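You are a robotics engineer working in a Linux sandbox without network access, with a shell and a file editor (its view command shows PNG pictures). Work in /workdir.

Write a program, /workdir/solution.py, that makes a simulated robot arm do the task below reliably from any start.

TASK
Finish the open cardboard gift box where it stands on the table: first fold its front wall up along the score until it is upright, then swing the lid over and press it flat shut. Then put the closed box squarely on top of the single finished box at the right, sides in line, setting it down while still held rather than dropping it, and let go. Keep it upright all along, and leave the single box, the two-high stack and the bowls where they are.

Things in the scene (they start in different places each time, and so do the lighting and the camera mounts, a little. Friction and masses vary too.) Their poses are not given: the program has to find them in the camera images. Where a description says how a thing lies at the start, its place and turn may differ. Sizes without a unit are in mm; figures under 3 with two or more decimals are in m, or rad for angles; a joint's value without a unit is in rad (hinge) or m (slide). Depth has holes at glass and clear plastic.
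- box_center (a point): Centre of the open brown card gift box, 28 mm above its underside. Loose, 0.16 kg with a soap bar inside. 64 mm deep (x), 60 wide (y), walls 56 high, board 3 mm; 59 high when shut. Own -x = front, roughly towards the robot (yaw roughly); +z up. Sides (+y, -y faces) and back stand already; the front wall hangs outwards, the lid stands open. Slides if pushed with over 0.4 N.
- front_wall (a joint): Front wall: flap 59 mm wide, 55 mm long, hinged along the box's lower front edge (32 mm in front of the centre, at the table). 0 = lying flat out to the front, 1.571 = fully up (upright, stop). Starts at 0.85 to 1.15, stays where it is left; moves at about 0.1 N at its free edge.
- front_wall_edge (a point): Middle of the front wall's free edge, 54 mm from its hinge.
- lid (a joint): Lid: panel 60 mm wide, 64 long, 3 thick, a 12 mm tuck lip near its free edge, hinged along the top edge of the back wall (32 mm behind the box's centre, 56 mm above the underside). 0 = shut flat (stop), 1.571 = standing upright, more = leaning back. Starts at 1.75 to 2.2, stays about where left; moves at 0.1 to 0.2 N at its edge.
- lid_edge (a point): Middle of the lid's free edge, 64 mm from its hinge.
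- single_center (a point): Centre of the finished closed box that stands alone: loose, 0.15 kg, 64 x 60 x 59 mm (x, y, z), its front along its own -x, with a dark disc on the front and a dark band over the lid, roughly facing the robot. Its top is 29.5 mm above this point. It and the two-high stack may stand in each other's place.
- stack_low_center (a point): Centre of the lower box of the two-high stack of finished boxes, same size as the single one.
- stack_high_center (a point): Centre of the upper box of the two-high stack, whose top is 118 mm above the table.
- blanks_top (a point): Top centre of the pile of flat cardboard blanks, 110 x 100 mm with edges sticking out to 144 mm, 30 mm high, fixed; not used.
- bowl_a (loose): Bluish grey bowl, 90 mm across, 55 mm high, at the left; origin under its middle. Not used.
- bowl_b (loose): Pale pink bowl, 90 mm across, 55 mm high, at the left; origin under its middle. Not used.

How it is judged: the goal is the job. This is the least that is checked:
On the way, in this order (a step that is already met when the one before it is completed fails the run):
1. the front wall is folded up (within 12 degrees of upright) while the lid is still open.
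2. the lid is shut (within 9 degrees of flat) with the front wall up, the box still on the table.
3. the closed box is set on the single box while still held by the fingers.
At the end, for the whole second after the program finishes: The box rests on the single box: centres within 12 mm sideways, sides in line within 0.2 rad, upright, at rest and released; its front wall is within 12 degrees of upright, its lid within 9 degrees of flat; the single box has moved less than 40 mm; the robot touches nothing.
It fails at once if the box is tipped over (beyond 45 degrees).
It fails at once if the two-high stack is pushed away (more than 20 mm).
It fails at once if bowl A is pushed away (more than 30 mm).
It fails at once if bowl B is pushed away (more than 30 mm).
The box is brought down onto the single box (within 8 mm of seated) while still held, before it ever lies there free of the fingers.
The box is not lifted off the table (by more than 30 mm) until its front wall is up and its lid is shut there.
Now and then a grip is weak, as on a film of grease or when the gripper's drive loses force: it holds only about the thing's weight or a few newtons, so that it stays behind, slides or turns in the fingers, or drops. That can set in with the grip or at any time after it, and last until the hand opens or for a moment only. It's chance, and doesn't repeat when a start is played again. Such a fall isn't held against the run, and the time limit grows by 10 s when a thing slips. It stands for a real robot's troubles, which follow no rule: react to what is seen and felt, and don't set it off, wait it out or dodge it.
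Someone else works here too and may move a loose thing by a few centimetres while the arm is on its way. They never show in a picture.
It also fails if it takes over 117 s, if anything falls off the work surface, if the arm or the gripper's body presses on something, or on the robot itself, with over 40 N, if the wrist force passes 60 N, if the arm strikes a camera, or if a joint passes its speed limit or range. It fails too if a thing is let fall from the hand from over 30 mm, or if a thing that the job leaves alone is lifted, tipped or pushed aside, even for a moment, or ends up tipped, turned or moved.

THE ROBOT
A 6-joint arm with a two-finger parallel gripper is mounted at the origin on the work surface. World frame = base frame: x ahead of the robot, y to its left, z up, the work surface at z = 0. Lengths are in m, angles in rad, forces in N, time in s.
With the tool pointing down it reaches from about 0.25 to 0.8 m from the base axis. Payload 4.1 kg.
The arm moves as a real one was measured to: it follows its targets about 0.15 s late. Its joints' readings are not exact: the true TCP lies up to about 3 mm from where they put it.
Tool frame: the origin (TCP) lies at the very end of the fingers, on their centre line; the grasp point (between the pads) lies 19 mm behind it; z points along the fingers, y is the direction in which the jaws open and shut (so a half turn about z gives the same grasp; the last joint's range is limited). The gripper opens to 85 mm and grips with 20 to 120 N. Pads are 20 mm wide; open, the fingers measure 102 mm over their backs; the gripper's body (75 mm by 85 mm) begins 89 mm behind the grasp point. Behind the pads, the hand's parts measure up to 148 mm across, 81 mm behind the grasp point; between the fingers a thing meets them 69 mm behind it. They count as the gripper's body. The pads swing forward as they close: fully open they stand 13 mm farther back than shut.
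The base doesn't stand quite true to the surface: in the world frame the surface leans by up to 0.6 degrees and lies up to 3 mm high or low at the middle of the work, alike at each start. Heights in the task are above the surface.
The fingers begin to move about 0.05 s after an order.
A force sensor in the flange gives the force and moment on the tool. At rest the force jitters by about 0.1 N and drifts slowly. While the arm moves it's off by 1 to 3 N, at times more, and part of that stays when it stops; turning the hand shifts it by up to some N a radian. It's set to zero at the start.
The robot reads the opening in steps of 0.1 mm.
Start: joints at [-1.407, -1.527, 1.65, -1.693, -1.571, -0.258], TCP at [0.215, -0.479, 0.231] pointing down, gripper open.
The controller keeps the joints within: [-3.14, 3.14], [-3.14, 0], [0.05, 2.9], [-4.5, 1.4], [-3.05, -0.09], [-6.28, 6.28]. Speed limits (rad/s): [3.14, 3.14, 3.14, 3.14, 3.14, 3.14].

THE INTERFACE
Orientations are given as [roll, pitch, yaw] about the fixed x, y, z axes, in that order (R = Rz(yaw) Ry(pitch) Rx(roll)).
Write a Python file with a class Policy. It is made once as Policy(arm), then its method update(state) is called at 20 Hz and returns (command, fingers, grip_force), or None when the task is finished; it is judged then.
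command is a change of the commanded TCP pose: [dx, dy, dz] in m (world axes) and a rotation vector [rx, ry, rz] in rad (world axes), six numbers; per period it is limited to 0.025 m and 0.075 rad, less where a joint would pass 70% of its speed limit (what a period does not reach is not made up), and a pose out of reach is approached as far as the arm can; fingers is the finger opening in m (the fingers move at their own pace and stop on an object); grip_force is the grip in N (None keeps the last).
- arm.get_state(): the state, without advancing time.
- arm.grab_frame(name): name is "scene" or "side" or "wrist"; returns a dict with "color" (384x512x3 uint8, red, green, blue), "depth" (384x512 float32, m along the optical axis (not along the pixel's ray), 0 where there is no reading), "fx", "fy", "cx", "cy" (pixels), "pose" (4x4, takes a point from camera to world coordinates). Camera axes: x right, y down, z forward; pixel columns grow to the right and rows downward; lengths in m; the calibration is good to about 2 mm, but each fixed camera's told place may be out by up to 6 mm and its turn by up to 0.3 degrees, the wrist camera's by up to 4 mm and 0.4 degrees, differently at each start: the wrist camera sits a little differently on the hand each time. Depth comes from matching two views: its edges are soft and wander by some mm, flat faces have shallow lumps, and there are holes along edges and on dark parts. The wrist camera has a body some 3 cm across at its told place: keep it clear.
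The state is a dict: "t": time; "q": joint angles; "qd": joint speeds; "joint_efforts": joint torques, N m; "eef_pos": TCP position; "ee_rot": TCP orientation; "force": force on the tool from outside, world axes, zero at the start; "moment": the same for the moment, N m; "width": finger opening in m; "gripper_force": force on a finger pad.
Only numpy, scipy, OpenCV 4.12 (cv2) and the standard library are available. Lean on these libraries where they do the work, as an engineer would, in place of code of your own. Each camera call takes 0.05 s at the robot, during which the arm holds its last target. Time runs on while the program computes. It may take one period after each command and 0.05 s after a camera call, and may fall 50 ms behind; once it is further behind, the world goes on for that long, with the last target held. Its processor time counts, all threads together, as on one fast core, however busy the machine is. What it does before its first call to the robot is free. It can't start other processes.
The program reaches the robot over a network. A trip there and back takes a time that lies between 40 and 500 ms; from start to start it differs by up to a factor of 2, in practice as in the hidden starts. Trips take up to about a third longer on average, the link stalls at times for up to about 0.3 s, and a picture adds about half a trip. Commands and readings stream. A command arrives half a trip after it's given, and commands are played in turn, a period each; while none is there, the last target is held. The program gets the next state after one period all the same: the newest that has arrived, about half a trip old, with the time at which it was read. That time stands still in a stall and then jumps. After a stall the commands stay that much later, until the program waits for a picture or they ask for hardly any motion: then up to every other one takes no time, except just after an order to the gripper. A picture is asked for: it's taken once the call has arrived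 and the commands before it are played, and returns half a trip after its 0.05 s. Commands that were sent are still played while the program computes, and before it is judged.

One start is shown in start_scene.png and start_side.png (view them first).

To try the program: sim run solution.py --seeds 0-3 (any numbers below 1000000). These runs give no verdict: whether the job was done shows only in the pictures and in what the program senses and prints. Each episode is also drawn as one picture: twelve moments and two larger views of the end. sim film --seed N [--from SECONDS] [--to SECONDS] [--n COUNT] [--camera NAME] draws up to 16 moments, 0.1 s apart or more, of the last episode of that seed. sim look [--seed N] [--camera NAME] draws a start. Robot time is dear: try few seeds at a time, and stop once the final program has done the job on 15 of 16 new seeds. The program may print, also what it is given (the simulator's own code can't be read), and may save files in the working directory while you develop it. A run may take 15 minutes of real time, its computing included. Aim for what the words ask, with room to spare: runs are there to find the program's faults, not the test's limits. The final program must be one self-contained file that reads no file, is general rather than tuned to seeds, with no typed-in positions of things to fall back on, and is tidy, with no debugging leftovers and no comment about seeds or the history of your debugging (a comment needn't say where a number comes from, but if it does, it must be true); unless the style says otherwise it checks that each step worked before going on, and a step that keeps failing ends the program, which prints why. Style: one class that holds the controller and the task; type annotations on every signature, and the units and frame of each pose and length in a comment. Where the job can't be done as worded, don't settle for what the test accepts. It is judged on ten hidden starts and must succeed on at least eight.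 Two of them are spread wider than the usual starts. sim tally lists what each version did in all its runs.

View /workdir/start_scene.png

View /workdir/start_side.png

```bash
cd /workdir; ls -la; sim --help; sim run --help; sim look --help; sim film --help; nproc; python3 -V
```

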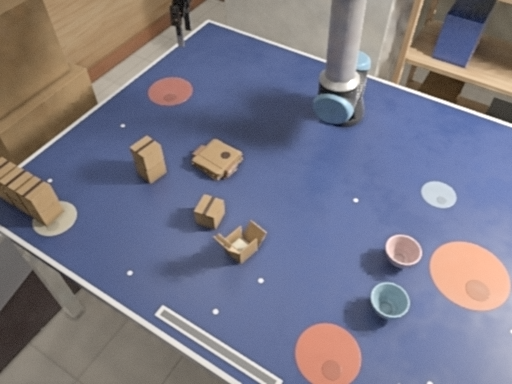

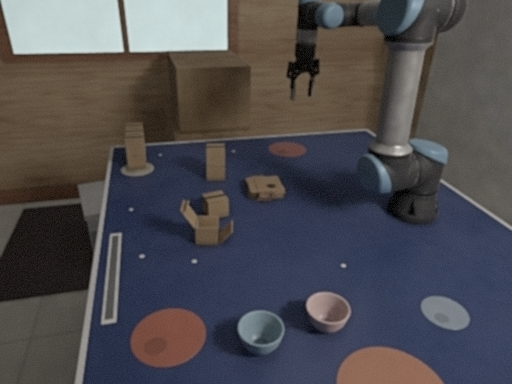

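```text
total 548
drwxr-xr-x  3 agent agent   4096 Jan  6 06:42 .
drwxr-xr-x 23 root  root    4096 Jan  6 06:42 ..
drwxr-xr-x  2 agent agent   4096 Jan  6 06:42 pics
-rw-r--r--  1 agent agent 274972 Jan  1  1970 start_scene.png
-rw-r--r--  1 agent agent 268839 Jan  1  1970 start_side.png
usage: sim [-h] {run,look,film,tally} ...

positional arguments:
  {run,look,film,tally}

options:
  -h, --help            show this help message and exit
usage: sim run [-h] [--seeds SEEDS] [--film] program

positional arguments:
  program

options:
  -h, --help     show this help message and exit
  --seeds SEEDS
  --film
usage: sim look [-h] [--seed SEED] [--camera CAMERA]

options:
  -h, --help       show this help message and exit
  --seed SEED
  --camera CAMERA
usage: sim film [-h] [--seed SEED] [--from START] [--to STOP] [--n N]
                [--camera CAMERA]

options:
  -h, --help       show this help message and exit
  --seed SEED
  --from START
  --to STOP
  --n N
  --camera CAMERA
4
Python 3.13.15
```

```bash
cd /workdir; for s in 0 1 2 3 4 5; do sim look --seed $s; done; sim look --seed 0 --camera wrist; ls -la pics; python3 -c "import cv2, scipy, numpy; print(cv2.__version__, scipy.__version__, numpy.__version__)"; python3 -c "import matplotlib"; sim tally
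```

```text
picture: /workdir/pics/look_1.png
picture: /workdir/pics/look_2.png
picture: /workdir/pics/look_3.png
picture: /workdir/pics/look_4.png
picture: /workdir/pics/look_5.png
picture: /workdir/pics/look_6.png
picture: /workdir/pics/look_7.png
total 1852
drwxr-xr-x 2 agent agent   4096 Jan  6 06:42 .
drwxr-xr-x 3 agent agent   4096 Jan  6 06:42 ..
-rw-r--r-- 1 agent agent 274354 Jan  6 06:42 look_1.png
-rw-r--r-- 1 agent agent 271773 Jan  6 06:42 look_2.png
-rw-r--r-- 1 agent agent 277082 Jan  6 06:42 look_3.png
-rw-r--r-- 1 agent agent 274854 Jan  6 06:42 look_4.png
-rw-r--r-- 1 agent agent 274100 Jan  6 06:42 look_5.png
-rw-r--r-- 1 agent agent 273763 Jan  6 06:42 look_6.png
-rw-r--r-- 1 agent agent 229471 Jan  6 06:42 look_7.png
4.12.0 1.16.1 2.3.5
no runs yet
Traceback (most recent call last):
  File "<string>", line 1, in <module>
    import matplotlib
ModuleNotFoundError: No module named 'matplotlib'
```

```bash
cd /workdir; python3 -c "
import cv2,numpy as np
im=[cv2.imread(f'pics/look_{i}.png') for i in range(1,7)]
cv2.imwrite('m.png',np.vstack([np.hstack(im[:3]),np.hstack(im[3:])]))"
```

View /workdir/m.png

View /workdir/pics/look_7.png

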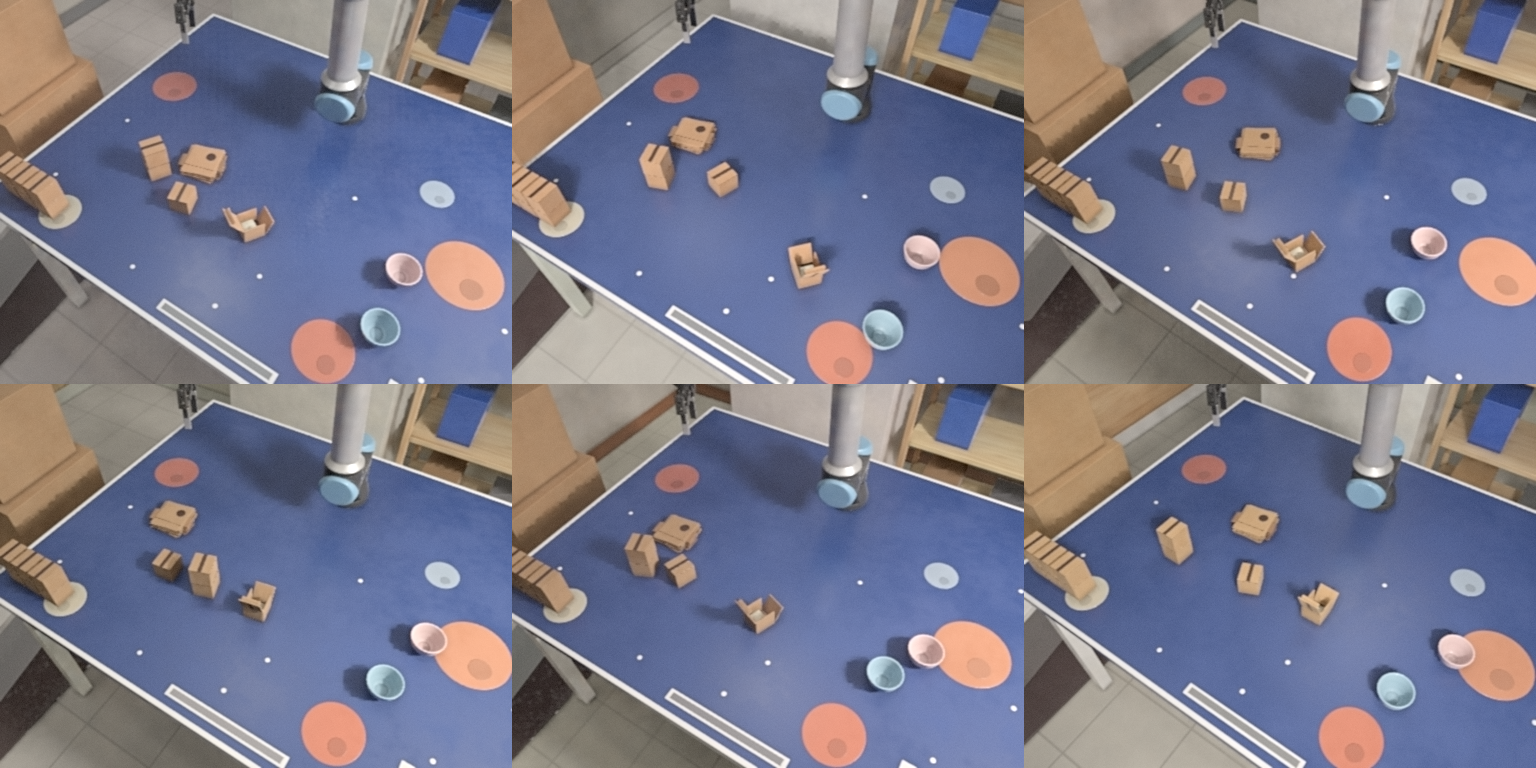

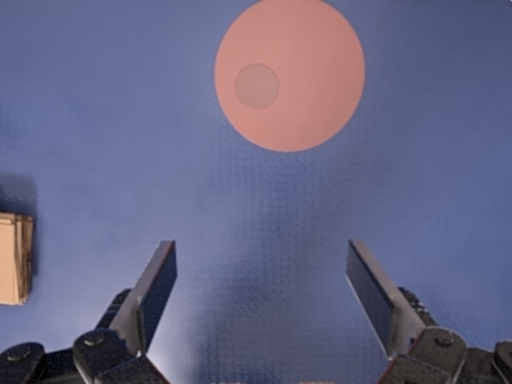

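```bash
cd /workdir; mkdir -p dev; cat > dev/probe.py <<'E'
import numpy as np, pickle, time
from scipy.spatial.transform import Rotation as R
class Policy:
    def __init__(s, arm):
        s.arm=arm; s.g=s.run(); s.st=arm.get_state(); s.log=[]
        s.p=np.array(s.st['eef_pos']); s.r=R.from_euler('xyz',s.st['ee_rot'])
    def update(s,st):
        s.st=st
        return next(s.g,None)
    def move(s,p,r,T,w=0.085):
        n=int(T*20); p0=s.p.copy(); rv=(r*s.r.inv()).as_rotvec(); u0=0
        for i in range(1,n+1):
            x=i/n; u=x*x*(3-2*x)
            yield (list((p-p0)*(u-u0))+list(rv*(u-u0)),w,None); u0=u
        s.p=np.array(p); s.r=r
        for i in range(15): yield ([0]*6,w,None)
    def snap(s,names):
        d={n:s.arm.grab_frame(n) for n in names}; d['st']=s.arm.get_state(); s.log.append(d)
    def run(s):
        print(s.st)
        s.snap(['scene','side','wrist'])
        np.set_printoptions(precision=4,suppress=True)
        for n in ['scene','side','wrist']:
            f=s.log[0][n]; print(n,f['fx'],f['fy'],f['cx'],f['cy'],f['pose'])
        T=np.eye(4);T[:3,:3]=s.r.as_matrix();T[:3,3]=s.p
        print(np.linalg.inv(T)@f['pose'])
        down=lambda y:R.from_euler('xyz',[np.pi,0,y])
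        y0=s.st['ee_rot'][2]
        yield from s.move(np.array([.45,-.2,.25]),down(y0+1),2.5)
        s.snap(['wrist']); print(s.st)
        yield from s.move(np.array([.5,0,.2]),down(y0+1.5),2)
        s.snap(['wrist']);print(s.st)
        yield from s.move(np.array([.5,0,.14]),down(y0+1.5),1,0)
        s.snap(['wrist','scene','side']);print(s.st)
        pickle.dump(s.log,open('/workdir/dev/probe_%d.pkl'%int(time.time()*10%100000),'wb'))
E
sim run dev/probe.py --seeds 0; ls dev
```

```text
seed 0: ran (13.75 s)
  peaks (forces smoothed over 0.04 s; joint_speed as a share of its limit): {'wrist_N': 1.4, 'joint_speed': 0.14}
  printed:
    {'t': 0.0, 'q': array([-1.407108, -1.527108,  1.649616, -1.6932  , -1.5708  , -0.25812 ]), 'qd': array([ 0.00040116, -0.00055104, -0.00166586,  0.00051547, -0.00153918,
            0.00054186]), 'joint_efforts': array([-8.03216696e-02, -2.47219548e+01, -2.29602834e+01, -2.56458750e+00,
           -5.90718650e-03,  1.73190729e-02]), 'eef_pos': array([ 0.21492396, -0.47897028,  0.23115494]), 'ee_rot': array([-3.14156957e+00,  1.01808248e-04, -1.14898800e+00]), 'force': array([0., 0., 0.]), 'moment': array([-4.26964389e-05, -6.00752536e-04,  3.63401457e-04]), 'gripper_force': 0.0, 'width': 0.085412}
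    scene 451.37826293053024 451.37826293053024 257.0324684269347 188.46415338467293 [[-0.5403  0.6607 -0.521   1.1633]
     [ 0.8414  0.4314 -0.3255  0.3839]
     [ 0.0097 -0.6143 -0.789   1.0819]
     [ 0.      0.      0.      1.    ]]
    side 400.3936825563666 400.3936825563666 251.1479738436146 193.15701032382225 [[-0.9756  0.0905 -0.2     0.7528]
     [ 0.2188  0.473  -0.8534  0.9338]
     [ 0.0173 -0.8764 -0.4813  0.6423]
     [ 0.      0.      0.      1.    ]]
    wrist 377.84657767726475 377.84657767726475 253.00949523660634 192.09863349360904 [[-0.9125 -0.3945 -0.1081  0.2507]
     [-0.409   0.8797  0.2426 -0.5513]
     [-0.0006  0.2656 -0.9641  0.4203]
     [ 0.      0.      0.      1.    ]]
    [[-0.0004 -0.9641 -0.2655  0.0806]
     [ 1.     -0.0003 -0.0007 -0.003 ]
     [ 0.0006 -0.2655  0.9641 -0.1891]
     [ 0.      0.      0.      1.    ]]
    {'t': 4.75, 'q': array([-0.6942, -1.6111,  1.6855, -1.6452, -1.5708, -0.5447]), 'qd': array([ 0.0053,  0.003 , -0.002 ,  0.0001,  0.0002, -0.0016]), 'joint_efforts': array([ -0.3193, -21.3225, -22.9597,  -2.4853,   0.0152,  -0.039 ]), 'eef_pos': array([ 0.4499, -0.2001,  0.25  ]), 'ee_rot': array([ 3.1416, -0.    , -0.1495]), 'force': array([-6.6489, -2.4386,  0.1704]), 'moment': array([-0.0698,  0.2164,  0.0461]), 'gripper_force': 0.0, 'width': 0.08501900000000001}
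    {'t': 8.1333, 'q': array([-0.2715, -1.5759,  1.78  , -1.7749, -1.5708, -0.6223]), 'qd': array([ 0.0015,  0.0004,  0.0004, -0.0004, -0.0003, -0.0005]), 'joint_efforts': array([ -0.183 , -22.6252, -22.7202,  -2.4963,   0.0362,   0.0157]), 'eef_pos': array([ 0.5   , -0.0001,  0.2   ]), 'ee_rot': array([-3.1416,  0.    ,  0.3508]), 'force': array([-7.7174, -5.2278, -0.2706]), 'moment': array([-0.1767,  0.2569,  0.0823]), 'gripper_force': 0.0, 'width': 0.08501900000000001}
    {'t': 10.4583, 'q': array([-0.2713, -1.5349,  1.8978, -1.9337, -1.5708, -0.6223]), 'qd': array([ 0.0001,  0.0002,  0.0012, -0.002 ,  0.0004,  0.0006]), 'joint_efforts': array([ -0.1294, -23.47  , -21.6968,  -2.4886,  -0.0466,  -0.0307]), 'eef_pos': array([ 0.5 , -0.  ,  0.14]), 'ee_rot': array([-3.1416,  0.    ,  0.351 ]), 'force': array([-7.8145, -5.0232,  0.5357]), 'moment': array([-0.1647,  0.2626,  0.0819]), 'gripper_force': 0.0, 'width': 0.0}
seed 0 drawn, picture: /workdir/pics/film_1_0.png
1 run
probe.py
probe_77849.pkl
```

```bash
cd /workdir; cat > dev/v.py <<'E'
import pickle,sys,cv2,numpy as np
L=pickle.load(open(sys.argv[1],'rb'))
def cloud(f):
    d=f['depth'];v,u=np.indices(d.shape)
    P=np.stack([(u-f['cx'])/f['fx']*d,(v-f['cy'])/f['fy']*d,d],-1)
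    return P@f['pose'][:3,:3].T+f['pose'][:3,3]
rows=[]
for i,n in [(0,'scene'),(1,'wrist'),(2,'wrist'),(3,'wrist')]:
    f=L[i][n];z=cloud(f)[...,2]
    c=cv2.applyColorMap(np.clip((z+.01)/.14*255,0,255).astype(np.uint8),cv2.COLORMAP_TURBO);c[f['depth']==0]=0
    rows.append(np.vstack([f['color'][...,::-1],c]))
cv2.imwrite('m.png',np.hstack(rows))
E
python3 dev/v.py dev/probe_*.pkl
```

View /workdir/m.png

View /workdir/pics/film_1_0.png

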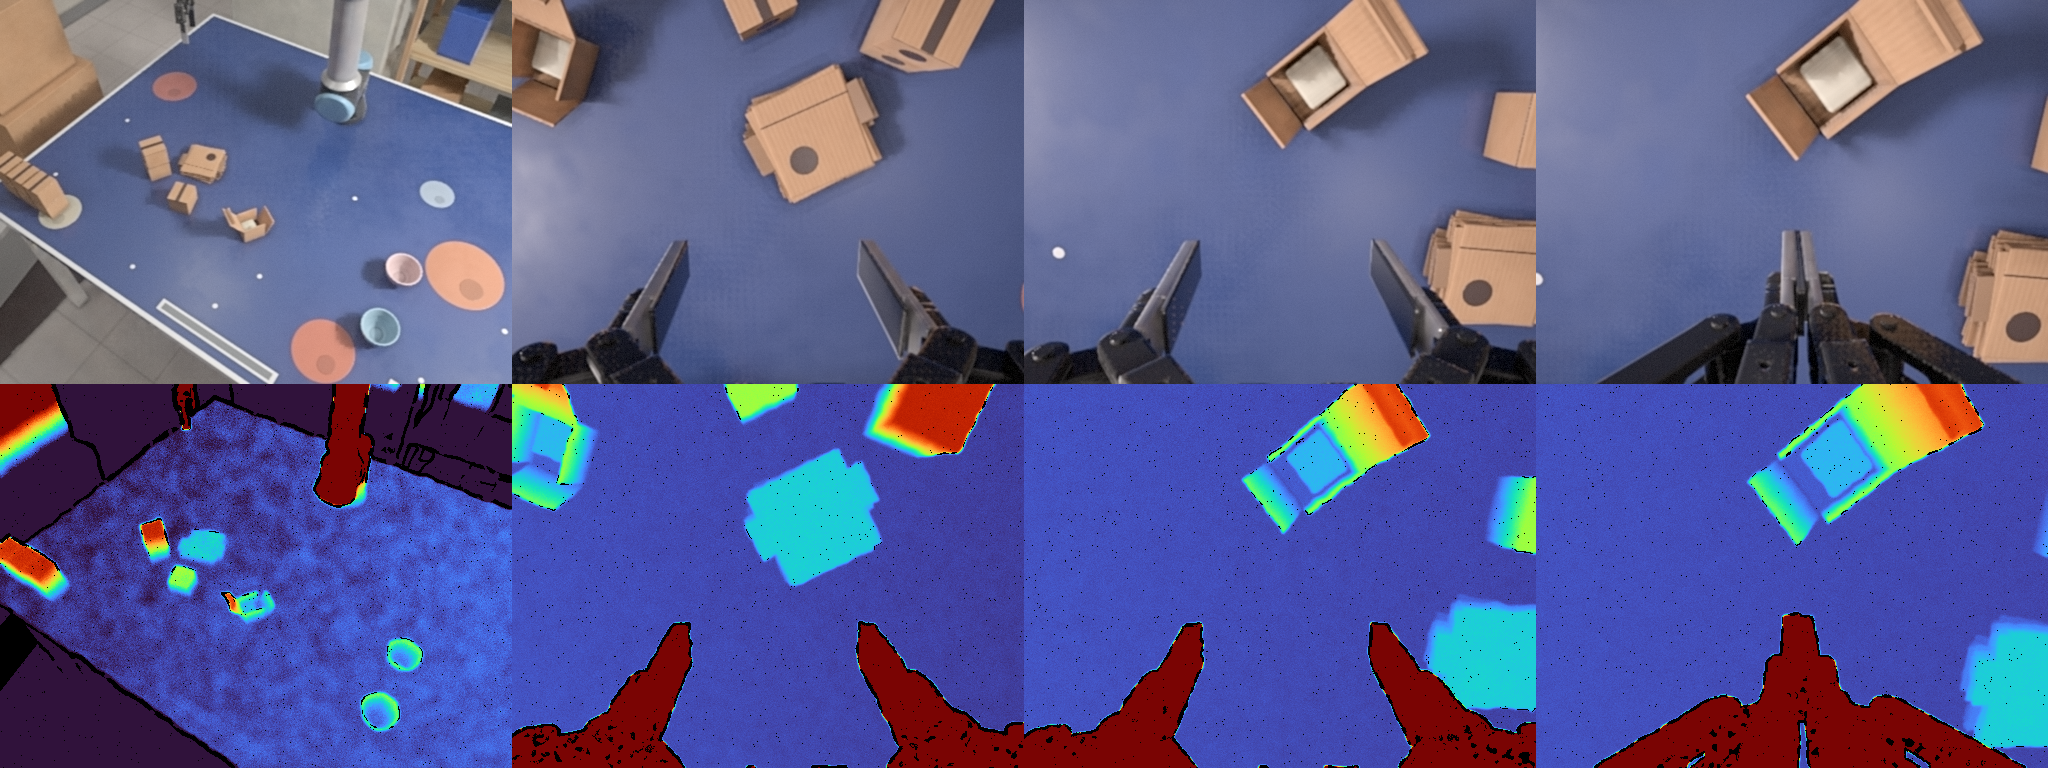

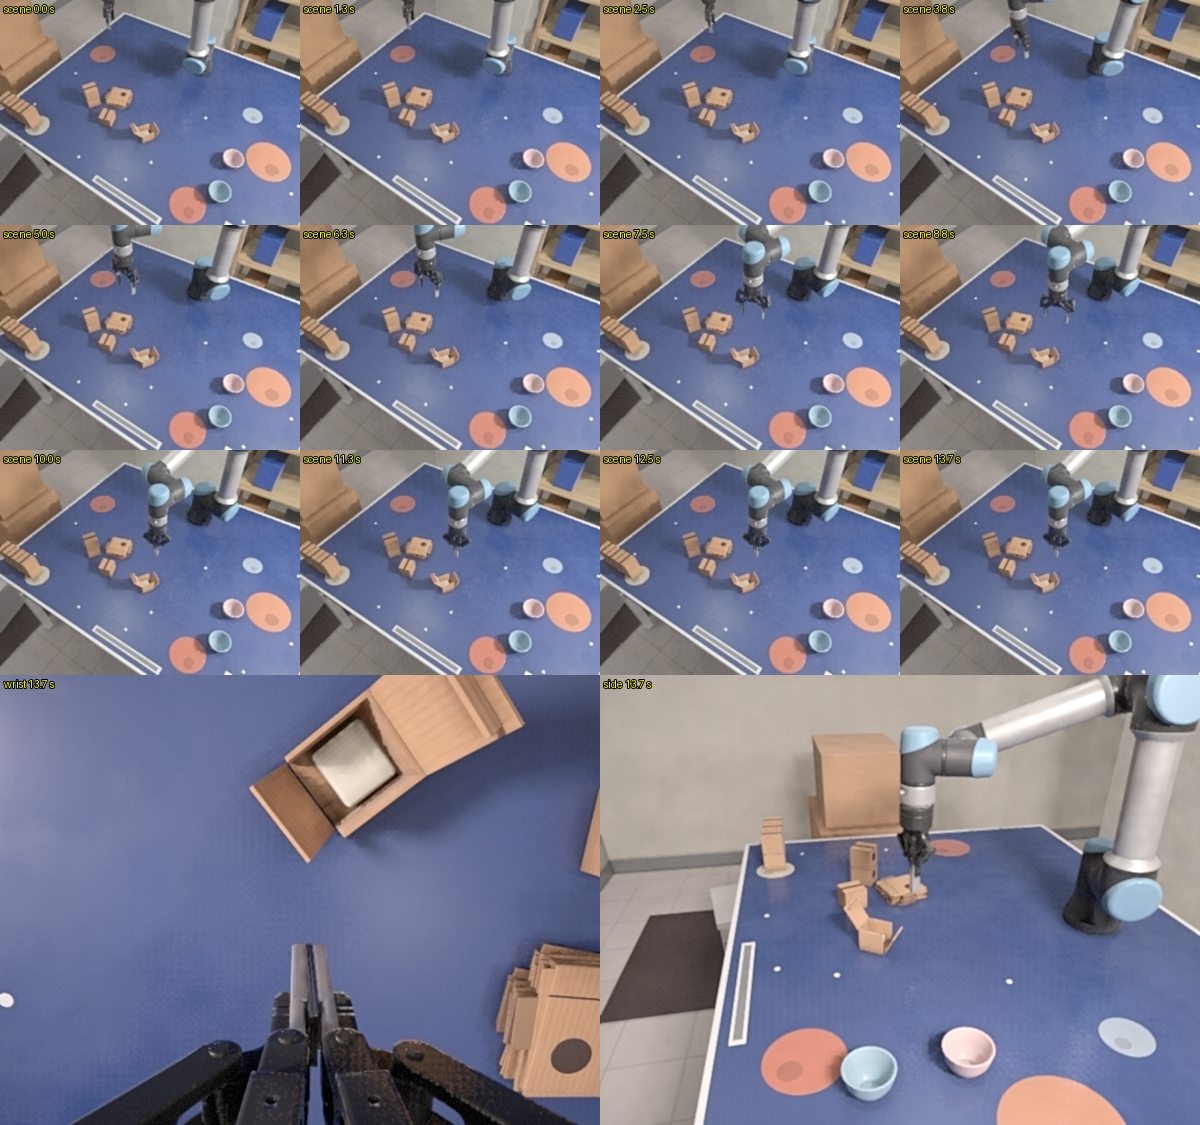

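```bash
cd /workdir; cat > dev/f.py <<'E'
import pickle,sys,cv2,numpy as np,glob
from scipy.spatial.transform import Rotation as R
np.set_printoptions(precision=1,suppress=True,linewidth=200)
L=pickle.load(open(glob.glob('dev/probe_*.pkl')[0],'rb'))
def cloud(f):
    d=f['depth'];v,u=np.indices(d.shape)
    P=np.stack([(u-f['cx'])/f['fx']*d,(v-f['cy'])/f['fy']*d,d],-1)
    return P@f['pose'][:3,:3].T+f['pose'][:3,3]
ims=[]
for i in (2,3):
    f=L[i]['wrist'];st=L[i]['st']
    P=(cloud(f)-st['eef_pos'])@R.from_euler('xyz',st['ee_rot']).as_matrix()
    m=(f['depth']>0)&(P[...,2]<.02);Q=P[m]*1000;C=f['color'][m][:,::-1]
    for a in (1,0):
        im=np.full((500,640,3),255,np.uint8)
        for k in range(-120,100,10):
            cv2.line(im,(320+4*k,0),(320+4*k,500),(200,200,255) if k else (0,0,255));cv2.line(im,(0,440+4*k),(640,440+4*k),(200,200,255) if k else (0,0,255))
        u=(320+4*Q[:,a]).astype(int).clip(0,639);v=(440+4*Q[:,2]).astype(int).clip(0,499)
        im[v,u]=C//2;ims.append(im)
f=L[3]['wrist'];P=cloud(f);m=(f['depth']>0)&(P[...,2]<.125)&(P[...,2]>.006)&(np.linalg.norm(P[...,:2]-P[80,290,:2],axis=-1)<.12)
Q=P[m];C=f['color'][m][:,::-1];c=Q.mean(0);w,V=np.linalg.eigh(np.cov(Q[:,:2].T));ax=V[:,1]*np.sign(V[0,1]);print(c*1000,ax)
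X=(Q[:,:2]-c[:2])@ax*1000;Y=(Q[:,:2]-c[:2])@[-ax[1],ax[0]]*1000
for a,b in ((Q[:,2]*1000-60,abs(Y)<18),(Y,abs(Y)<99)):
    im=np.full((500,640,3),255,np.uint8)
    im[(250-3.8*a[b]).astype(int).clip(0,499),(340+3.8*X[b]).astype(int).clip(0,639)]=C[b]//2;ims.append(im)
cv2.imwrite('m.png',np.vstack([np.hstack(ims[0::2]),np.hstack(ims[1::2])]))
cv2.imwrite('m2.png',cv2.resize(f['color'][:190,190:470,::-1],None,fx=4,fy=4,interpolation=cv2.INTER_NEAREST))
E
python3 dev/f.py; for s in $(seq 6 25); do sim look --seed $s >/dev/null; done;  python3 -c "
import cv2,numpy as np
im=[cv2.imread(f'pics/look_{i}.png')[90:350,90:450] for i in range(8,28)]
cv2.imwrite('m3.png',np.vstack([np.hstack(im[i:i+5]) for i in range(0,20,5)]))"
```

View /workdir/m.png

View /workdir/m2.png

View /workdir/m3.png

```text
[604.4  -9.8  53.2] [ 0.8 -0.6]
```

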